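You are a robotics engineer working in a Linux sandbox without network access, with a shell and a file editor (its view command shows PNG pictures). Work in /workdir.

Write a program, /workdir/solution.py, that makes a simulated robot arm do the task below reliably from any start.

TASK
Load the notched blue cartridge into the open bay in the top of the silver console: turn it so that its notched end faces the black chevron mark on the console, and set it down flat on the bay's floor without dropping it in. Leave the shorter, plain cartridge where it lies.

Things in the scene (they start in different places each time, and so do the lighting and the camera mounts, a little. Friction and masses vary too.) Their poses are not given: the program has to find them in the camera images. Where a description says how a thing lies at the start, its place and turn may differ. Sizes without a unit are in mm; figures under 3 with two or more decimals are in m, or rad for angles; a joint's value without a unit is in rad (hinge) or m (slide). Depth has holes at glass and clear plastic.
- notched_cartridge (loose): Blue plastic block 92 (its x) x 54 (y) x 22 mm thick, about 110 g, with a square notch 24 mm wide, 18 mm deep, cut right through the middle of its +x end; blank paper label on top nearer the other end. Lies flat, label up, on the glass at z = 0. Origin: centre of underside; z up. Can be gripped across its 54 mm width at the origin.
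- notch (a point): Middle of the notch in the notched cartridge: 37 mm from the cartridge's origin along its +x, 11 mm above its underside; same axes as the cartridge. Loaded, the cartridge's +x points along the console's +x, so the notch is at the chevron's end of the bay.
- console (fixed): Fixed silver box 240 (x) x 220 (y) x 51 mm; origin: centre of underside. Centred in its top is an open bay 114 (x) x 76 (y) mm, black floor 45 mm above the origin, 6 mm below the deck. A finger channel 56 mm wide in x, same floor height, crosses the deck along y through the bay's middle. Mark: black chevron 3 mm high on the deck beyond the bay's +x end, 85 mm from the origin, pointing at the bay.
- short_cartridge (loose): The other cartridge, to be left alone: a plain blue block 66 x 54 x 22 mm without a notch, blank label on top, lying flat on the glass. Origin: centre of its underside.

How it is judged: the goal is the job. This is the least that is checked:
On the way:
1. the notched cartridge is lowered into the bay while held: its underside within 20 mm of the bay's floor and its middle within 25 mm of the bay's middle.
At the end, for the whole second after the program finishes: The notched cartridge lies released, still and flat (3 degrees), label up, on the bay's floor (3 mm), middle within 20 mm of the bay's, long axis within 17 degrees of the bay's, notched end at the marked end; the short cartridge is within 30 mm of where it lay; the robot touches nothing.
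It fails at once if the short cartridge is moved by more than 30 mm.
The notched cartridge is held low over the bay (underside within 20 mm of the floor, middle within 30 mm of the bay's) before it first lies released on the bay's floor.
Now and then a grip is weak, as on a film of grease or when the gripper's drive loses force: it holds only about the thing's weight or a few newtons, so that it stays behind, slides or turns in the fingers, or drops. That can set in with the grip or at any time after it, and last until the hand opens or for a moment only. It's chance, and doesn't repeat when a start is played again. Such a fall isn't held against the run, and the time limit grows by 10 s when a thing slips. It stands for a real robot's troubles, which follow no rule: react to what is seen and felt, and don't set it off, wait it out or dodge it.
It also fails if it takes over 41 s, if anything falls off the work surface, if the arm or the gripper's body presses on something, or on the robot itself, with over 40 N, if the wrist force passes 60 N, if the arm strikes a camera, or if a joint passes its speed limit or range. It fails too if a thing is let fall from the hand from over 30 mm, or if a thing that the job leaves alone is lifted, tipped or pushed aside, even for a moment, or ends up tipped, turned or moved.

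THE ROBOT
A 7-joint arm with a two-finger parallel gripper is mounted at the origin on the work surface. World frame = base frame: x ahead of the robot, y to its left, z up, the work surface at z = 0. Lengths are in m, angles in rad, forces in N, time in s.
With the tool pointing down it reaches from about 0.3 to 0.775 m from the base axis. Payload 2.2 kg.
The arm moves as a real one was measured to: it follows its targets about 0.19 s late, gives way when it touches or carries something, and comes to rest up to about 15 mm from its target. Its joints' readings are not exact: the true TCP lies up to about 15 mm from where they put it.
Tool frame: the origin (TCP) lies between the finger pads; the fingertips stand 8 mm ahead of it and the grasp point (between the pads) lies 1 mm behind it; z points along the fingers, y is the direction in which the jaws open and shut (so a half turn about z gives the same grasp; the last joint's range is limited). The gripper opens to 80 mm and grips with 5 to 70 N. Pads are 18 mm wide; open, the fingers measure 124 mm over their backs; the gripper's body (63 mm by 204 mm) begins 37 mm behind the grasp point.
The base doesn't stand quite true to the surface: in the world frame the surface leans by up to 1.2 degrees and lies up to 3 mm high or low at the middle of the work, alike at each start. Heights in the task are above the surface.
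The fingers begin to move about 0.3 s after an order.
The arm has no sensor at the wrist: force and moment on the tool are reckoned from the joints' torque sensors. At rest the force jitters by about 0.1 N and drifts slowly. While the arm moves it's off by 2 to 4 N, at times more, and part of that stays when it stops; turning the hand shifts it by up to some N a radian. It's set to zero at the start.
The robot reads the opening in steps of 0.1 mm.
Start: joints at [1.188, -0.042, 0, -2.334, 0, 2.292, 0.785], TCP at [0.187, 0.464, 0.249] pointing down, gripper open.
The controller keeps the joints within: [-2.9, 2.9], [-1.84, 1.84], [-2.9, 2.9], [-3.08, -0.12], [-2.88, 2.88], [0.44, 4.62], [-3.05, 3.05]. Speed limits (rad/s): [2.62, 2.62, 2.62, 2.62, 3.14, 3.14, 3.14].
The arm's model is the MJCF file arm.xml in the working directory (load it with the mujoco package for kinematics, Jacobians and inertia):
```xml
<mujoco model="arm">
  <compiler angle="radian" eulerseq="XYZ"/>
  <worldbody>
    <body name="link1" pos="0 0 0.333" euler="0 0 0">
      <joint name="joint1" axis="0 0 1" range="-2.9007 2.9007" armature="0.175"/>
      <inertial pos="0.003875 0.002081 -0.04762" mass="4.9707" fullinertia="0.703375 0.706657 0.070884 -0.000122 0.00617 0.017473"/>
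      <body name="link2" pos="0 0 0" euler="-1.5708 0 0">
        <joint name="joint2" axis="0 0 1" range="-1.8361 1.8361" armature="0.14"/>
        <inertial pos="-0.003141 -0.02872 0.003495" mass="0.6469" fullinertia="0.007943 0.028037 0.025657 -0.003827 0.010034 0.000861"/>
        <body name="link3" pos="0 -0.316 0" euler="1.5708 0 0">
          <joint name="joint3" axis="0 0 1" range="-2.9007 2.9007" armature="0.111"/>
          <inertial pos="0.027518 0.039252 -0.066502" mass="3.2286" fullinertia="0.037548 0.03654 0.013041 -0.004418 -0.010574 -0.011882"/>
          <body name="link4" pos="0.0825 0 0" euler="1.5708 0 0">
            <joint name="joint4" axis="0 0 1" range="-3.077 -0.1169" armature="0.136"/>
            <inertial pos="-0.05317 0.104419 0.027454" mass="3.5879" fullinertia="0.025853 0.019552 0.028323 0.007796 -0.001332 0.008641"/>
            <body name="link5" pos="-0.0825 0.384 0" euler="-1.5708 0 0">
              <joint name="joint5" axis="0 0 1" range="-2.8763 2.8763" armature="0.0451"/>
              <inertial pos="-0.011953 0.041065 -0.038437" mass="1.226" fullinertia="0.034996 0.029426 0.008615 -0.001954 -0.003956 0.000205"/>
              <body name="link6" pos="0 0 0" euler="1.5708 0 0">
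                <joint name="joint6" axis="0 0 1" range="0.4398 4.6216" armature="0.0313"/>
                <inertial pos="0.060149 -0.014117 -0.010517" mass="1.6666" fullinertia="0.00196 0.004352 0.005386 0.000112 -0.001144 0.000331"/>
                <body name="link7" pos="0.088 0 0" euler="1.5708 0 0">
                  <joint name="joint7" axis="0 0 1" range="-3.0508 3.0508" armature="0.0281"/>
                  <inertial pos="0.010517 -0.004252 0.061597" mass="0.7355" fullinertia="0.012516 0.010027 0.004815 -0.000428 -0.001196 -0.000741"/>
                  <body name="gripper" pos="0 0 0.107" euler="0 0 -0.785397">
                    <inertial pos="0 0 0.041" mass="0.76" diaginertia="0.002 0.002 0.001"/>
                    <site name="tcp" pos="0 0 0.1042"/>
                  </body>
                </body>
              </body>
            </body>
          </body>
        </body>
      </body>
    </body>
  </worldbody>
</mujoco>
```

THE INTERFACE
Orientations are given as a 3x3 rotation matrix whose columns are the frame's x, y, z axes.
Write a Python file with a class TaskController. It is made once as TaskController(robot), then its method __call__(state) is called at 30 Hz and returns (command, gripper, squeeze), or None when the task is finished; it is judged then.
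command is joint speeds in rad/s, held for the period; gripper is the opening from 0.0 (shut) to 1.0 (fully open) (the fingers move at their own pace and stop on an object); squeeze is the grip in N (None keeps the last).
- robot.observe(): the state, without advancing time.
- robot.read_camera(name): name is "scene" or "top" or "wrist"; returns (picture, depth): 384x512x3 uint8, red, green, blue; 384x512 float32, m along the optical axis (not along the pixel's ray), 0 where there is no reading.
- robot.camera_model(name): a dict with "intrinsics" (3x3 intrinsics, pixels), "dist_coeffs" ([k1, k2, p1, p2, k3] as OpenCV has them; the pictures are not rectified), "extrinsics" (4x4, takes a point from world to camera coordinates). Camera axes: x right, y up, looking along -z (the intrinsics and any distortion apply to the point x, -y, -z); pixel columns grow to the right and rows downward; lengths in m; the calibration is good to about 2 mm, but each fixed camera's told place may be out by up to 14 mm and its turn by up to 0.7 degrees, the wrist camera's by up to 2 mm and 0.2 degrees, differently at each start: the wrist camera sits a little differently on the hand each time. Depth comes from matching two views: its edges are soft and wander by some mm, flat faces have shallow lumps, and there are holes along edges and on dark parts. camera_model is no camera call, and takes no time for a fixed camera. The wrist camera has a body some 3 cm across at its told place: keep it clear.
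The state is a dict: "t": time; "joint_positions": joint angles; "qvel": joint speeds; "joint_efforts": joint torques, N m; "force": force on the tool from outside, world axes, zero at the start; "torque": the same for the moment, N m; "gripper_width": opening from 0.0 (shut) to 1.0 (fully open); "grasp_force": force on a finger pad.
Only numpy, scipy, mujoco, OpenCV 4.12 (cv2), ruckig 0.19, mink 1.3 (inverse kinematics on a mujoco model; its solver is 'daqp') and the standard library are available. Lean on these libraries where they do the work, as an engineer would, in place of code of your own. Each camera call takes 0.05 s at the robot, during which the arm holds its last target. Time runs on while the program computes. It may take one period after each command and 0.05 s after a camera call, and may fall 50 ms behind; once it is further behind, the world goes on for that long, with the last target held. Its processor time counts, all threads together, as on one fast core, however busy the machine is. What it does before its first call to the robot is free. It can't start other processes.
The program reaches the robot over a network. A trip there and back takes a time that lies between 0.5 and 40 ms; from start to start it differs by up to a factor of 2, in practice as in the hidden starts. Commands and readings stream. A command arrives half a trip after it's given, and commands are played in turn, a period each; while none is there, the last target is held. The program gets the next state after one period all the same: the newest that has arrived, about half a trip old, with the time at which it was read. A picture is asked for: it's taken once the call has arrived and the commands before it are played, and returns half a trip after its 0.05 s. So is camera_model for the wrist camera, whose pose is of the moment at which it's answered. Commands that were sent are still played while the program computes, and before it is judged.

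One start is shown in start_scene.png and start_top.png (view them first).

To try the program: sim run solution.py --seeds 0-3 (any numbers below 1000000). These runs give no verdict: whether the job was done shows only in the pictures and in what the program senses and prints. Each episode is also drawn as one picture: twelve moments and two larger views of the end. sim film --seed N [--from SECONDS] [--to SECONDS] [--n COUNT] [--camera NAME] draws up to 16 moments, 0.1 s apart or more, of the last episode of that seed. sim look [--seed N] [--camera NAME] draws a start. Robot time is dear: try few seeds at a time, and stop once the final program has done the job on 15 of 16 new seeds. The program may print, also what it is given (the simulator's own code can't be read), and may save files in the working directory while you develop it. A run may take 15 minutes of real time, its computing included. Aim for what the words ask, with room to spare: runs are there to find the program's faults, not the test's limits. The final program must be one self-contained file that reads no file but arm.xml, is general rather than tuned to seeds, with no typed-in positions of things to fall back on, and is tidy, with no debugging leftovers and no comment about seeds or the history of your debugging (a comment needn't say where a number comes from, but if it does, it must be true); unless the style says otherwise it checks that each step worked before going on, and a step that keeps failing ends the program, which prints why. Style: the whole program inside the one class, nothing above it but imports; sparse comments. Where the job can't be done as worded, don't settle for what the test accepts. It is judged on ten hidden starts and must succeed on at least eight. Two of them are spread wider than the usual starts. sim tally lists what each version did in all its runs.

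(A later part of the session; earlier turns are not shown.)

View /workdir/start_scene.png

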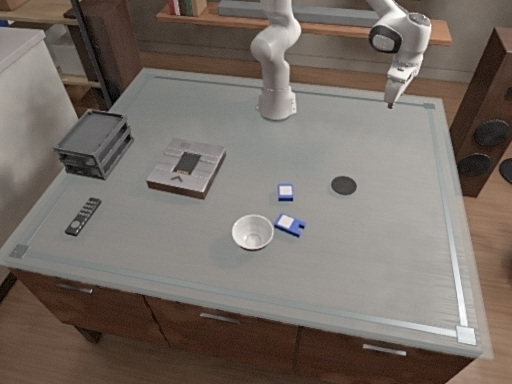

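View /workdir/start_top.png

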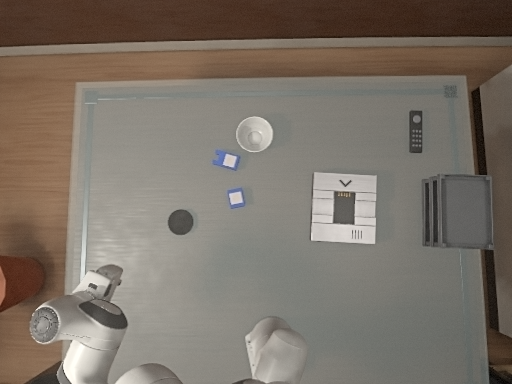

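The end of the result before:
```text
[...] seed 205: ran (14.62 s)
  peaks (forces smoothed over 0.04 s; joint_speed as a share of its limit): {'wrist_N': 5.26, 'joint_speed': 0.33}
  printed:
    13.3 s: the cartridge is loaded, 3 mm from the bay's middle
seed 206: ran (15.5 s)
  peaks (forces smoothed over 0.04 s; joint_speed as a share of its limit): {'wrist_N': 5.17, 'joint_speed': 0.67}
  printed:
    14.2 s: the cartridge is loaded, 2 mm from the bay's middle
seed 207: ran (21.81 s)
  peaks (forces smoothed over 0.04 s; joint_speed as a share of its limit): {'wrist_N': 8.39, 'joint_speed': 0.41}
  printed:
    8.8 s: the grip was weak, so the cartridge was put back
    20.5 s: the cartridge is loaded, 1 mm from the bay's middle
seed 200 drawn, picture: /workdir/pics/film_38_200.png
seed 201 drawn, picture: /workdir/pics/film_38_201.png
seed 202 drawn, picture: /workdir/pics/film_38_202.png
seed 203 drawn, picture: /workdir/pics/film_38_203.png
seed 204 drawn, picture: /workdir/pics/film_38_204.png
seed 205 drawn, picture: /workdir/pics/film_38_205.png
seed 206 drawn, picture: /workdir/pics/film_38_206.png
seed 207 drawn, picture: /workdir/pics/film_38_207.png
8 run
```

```bash
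cd /workdir; sim run solution.py --seeds 208-215 | cut -c1-150; python - <<'E'
import cv2,glob,numpy as np
for name,seeds in (('m.png',range(200,208)),('m2.png',range(208,216))):
    t=[]
    for s in seeds:
        im=cv2.imread(glob.glob(f'pics/film_*_{s}.png')[0])
        left=np.vstack([im[:225,:300],im[450:675,900:]])
        t.append(np.hstack([left,im[675:1125,130:470],im[675:1125,750:1200]]))
    cv2.imwrite(name,np.vstack([np.hstack(t[i:i+2]) for i in range(0,8,2)]))
E
sim tally | tail -20
```

View /workdir/m.png

View /workdir/m2.png

```text
seed 208: ran (16.58 s, 0.05 s of it while the program computed)
  peaks (forces smoothed over 0.04 s; joint_speed as a share of its limit): {'wrist_N': 4.77, 'joint_speed': 0.62}
  printed:
    15.2 s: the cartridge is loaded, 2 mm from the bay's middle
seed 209: ran (21.58 s, 0.05 s of it while the program computed)
  peaks (forces smoothed over 0.04 s; joint_speed as a share of its limit): {'wrist_N': 7.61, 'joint_speed': 0.61}
  printed:
    8.3 s: the grip was weak, so the cartridge was put back
    20.2 s: the cartridge is loaded, 1 mm from the bay's middle
seed 210: ran (15.7 s, 0.1 s of it while the program computed)
  peaks (forces smoothed over 0.04 s; joint_speed as a share of its limit): {'wrist_N': 5.54, 'joint_speed': 0.32}
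  printed:
    14.3 s: the cartridge is loaded, 1 mm from the bay's middle
seed 211: ran (14.84 s, 0.05 s of it while the program computed)
  peaks (forces smoothed over 0.04 s; joint_speed as a share of its limit): {'wrist_N': 6.34, 'joint_speed': 0.55}
  printed:
    13.5 s: the cartridge is loaded, 2 mm from the bay's middle
seed 212: ran (15.76 s)
  peaks (forces smoothed over 0.04 s; joint_speed as a share of its limit): {'wrist_N': 7.03, 'joint_speed': 0.32}
  printed:
    14.4 s: the cartridge is loaded, 1 mm from the bay's middle
seed 213: ran (14.8 s)
  peaks (forces smoothed over 0.04 s; joint_speed as a share of its limit): {'wrist_N': 5.23, 'joint_speed': 0.3}
  printed:
    13.4 s: the cartridge is loaded, 2 mm from the bay's middle
seed 214: ran (15.57 s)
  peaks (forces smoothed over 0.04 s; joint_speed as a share of its limit): {'wrist_N': 9.19, 'joint_speed': 0.27}
  printed:
    14.2 s: the cartridge is loaded, 1 mm from the bay's middle
seed 215: ran (14.89 s)
  peaks (forces smoothed over 0.04 s; joint_speed as a share of its limit): {'wrist_N': 5.68, 'joint_speed': 0.44}
  printed:
    13.5 s: the cartridge is loaded, 2 mm from the bay's middle
seed 208 drawn, picture: /workdir/pics/film_46_208.png
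seed 209 drawn, picture: /workdir/pics/film_46_209.png
seed 210 drawn, picture: /workdir/pics/film_46_210.png
seed 211 drawn, picture: /workdir/pics/film_46_211.png
seed 212 drawn, picture: /workdir/pics/film_46_212.png
seed 213 drawn, picture: /workdir/pics/film_46_213.png
seed 214 drawn, picture: /workdir/pics/film_46_214.png
seed 215 drawn, picture: /workdir/pics/film_46_215.png
8 run
versions 1-4: 12 runs
version 5, dev.py: 1 runs, on seeds 3; peak wrist force 6 N, highest fall 0 mm, largest shift of a thing to be left alone 0 mm
version 6, devA.py: 1 runs, on seeds 9; peak wrist force 8 N, highest fall 8 mm, largest shift of a thing to be left alone 0 mm
version 7, devB.py: 1 runs, on seeds 10; peak wrist force 6 N, highest fall 32 mm, largest shift of a thing to be left alone 0 mm
version 8, devC.py: 1 runs, on seeds 11; peak wrist force 8 N, highest fall 30 mm, largest shift of a thing to be left alone 0 mm
version 9, devD.py: 1 runs, on seeds 8; peak wrist force 6 N, highest fall 30 mm, largest shift of a thing to be left alone 0 mm
version 10, devE.py: 2 runs, on seeds 4,10; peak wrist force 9 N, highest fall 31 mm, largest shift of a thing to be left alone 0 mm
version 11, devF.py: 1 runs, on seeds 10; peak wrist force 2 N, highest fall 30 mm, largest shift of a thing to be left alone 0 mm
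version 12, devF.py: 1 runs, on seeds 10; peak wrist force 5 N, highest fall 66 mm, largest shift of a thing to be left alone 0 mm
version 13, devG.py: 1 runs, on seeds 8; peak wrist force 10 N, highest fall 0 mm, largest shift of a thing to be left alone 0 mm
version 14, solution.py: 6 runs, on seeds 100-105; peak wrist force 13 N, highest fall 0 mm, largest shift of a thing to be left alone 0 mm
version 15, dev.py: 1 runs, on seeds 105; peak wrist force 13 N, highest fall 0 mm, largest shift of a thing to be left alone 0 mm
version 16, solution.py as it stands: 17 runs, on seeds 105,200-215; peak wrist force 10 N, highest fall 0 mm, largest shift of a thing to be left alone 0 mm
```

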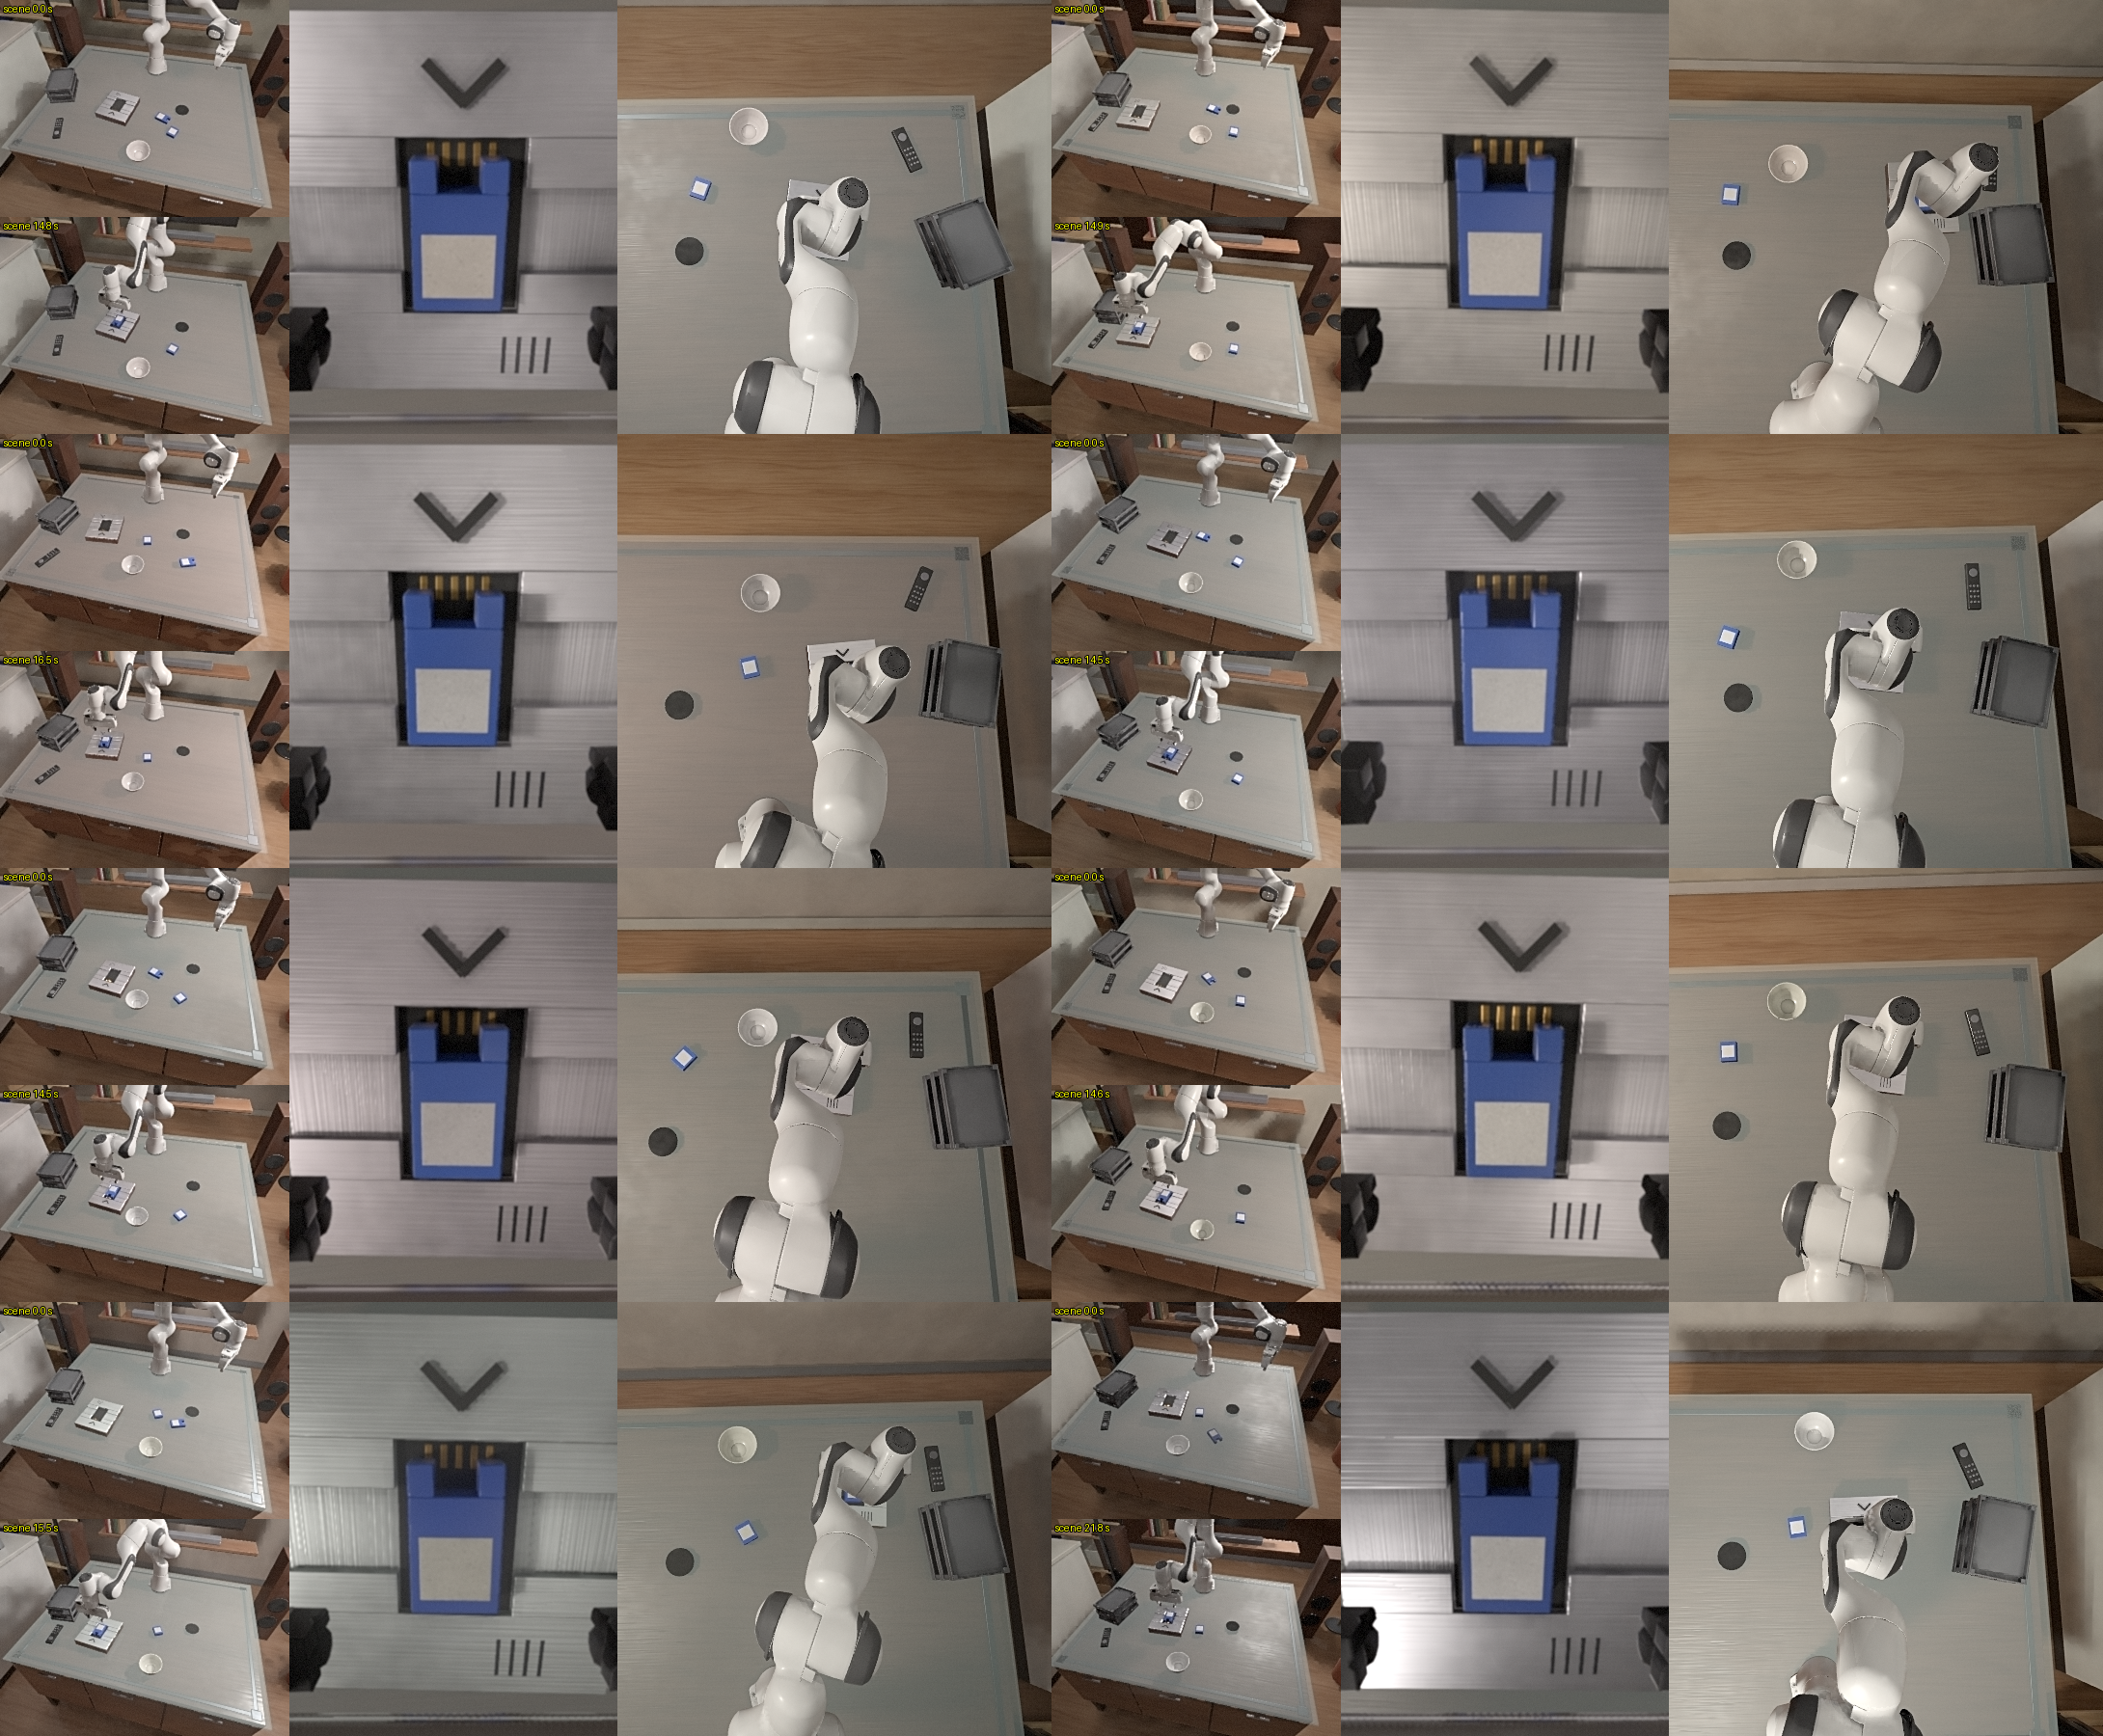

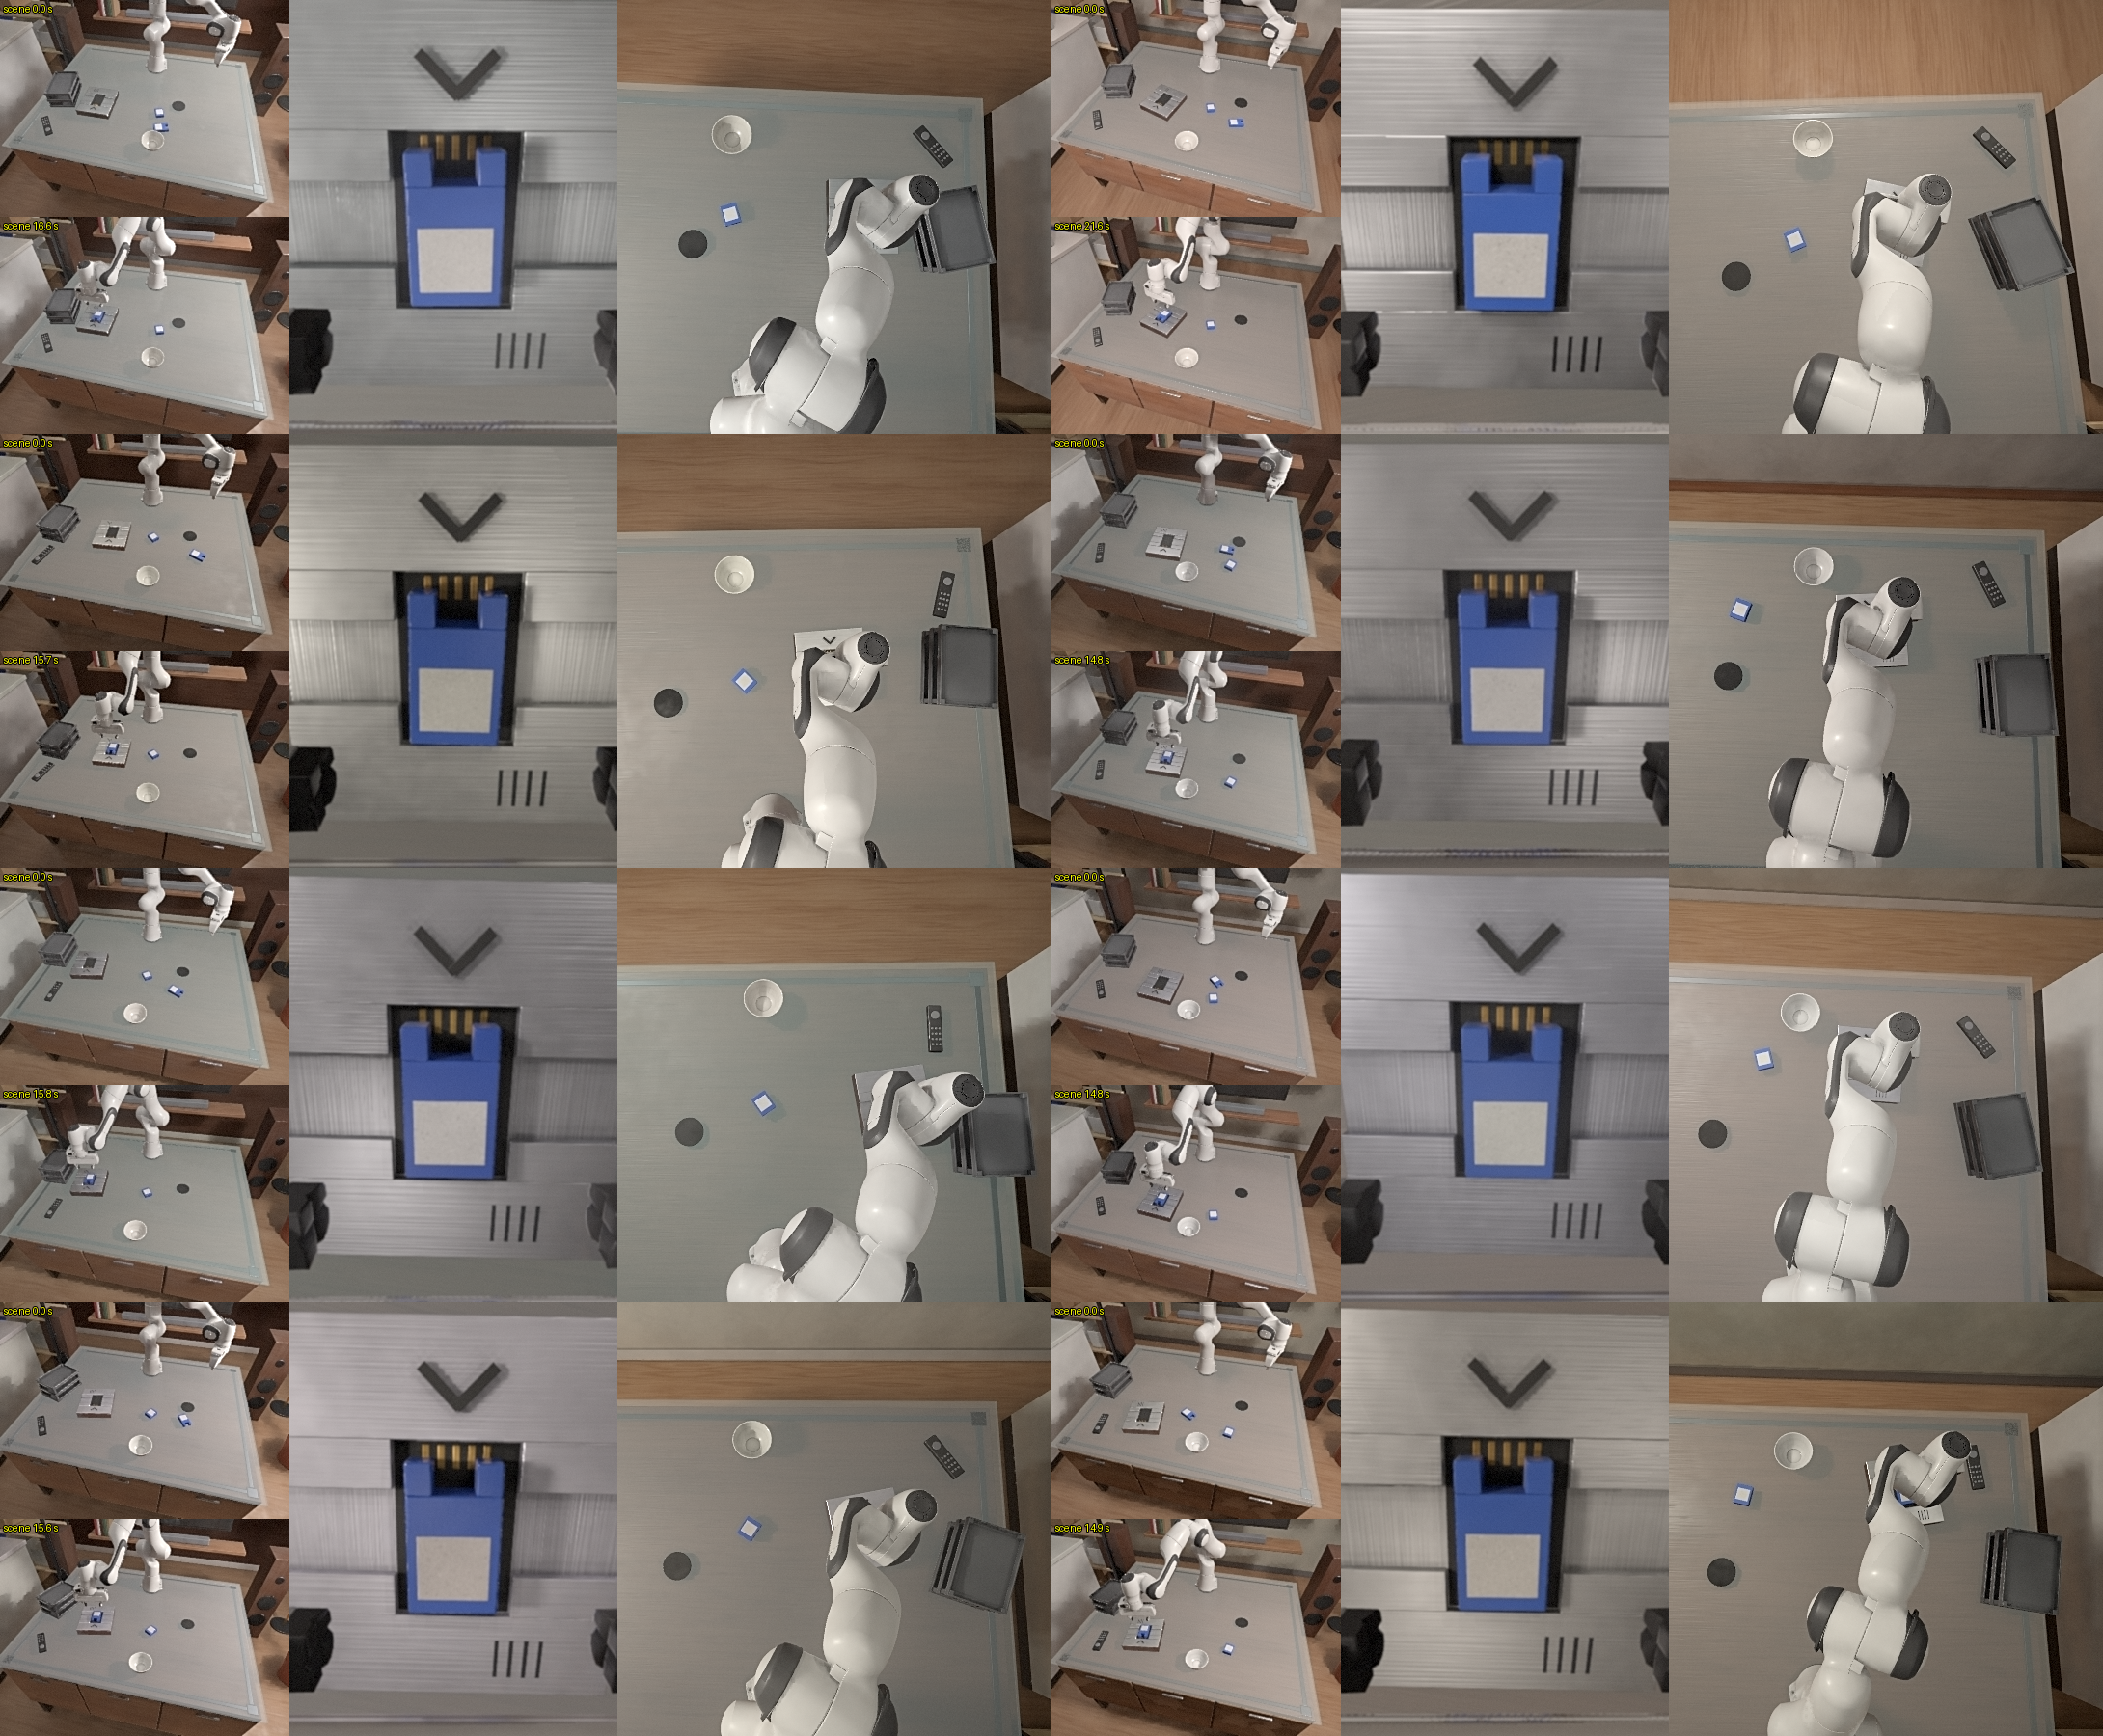

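```bash
cd /workdir; sim tally | tail -1; grep -n '#\|print(\|open(' solution.py; grep -n '^[^ ]' solution.py
```

```text
version 16, solution.py as it stands: 17 runs, on seeds 105,200-215; peak wrist force 10 N, highest fall 0 mm, largest shift of a thing to be left alone 0 mm
75:        print(f"{self.state['t']:.1f} s: {text}")
77:    # The job
87:        # The cartridge's underside tells how high the surface lies by the arm's own readings.
191:        # Stop short of the bay, so that the cartridge doesn't hide it from the wrist camera.
240:        # Empty fingers could drag the cartridge beneath them; they open once the hand has risen.
255:    # Planning
297:        # Things further aside can only meet the gripper's body, which rides higher.
314:    # Seeing
472:    # Feeling
492:    # Moving
546:    # Geometry
1:import itertools
3:import cv2
4:import mink
5:import mujoco
6:import numpy as np
7:import ruckig
8:from scipy.optimize import least_squares
9:from scipy.spatial.transform import Rotation
10:from scipy.special import expit
13:class TaskController:
```

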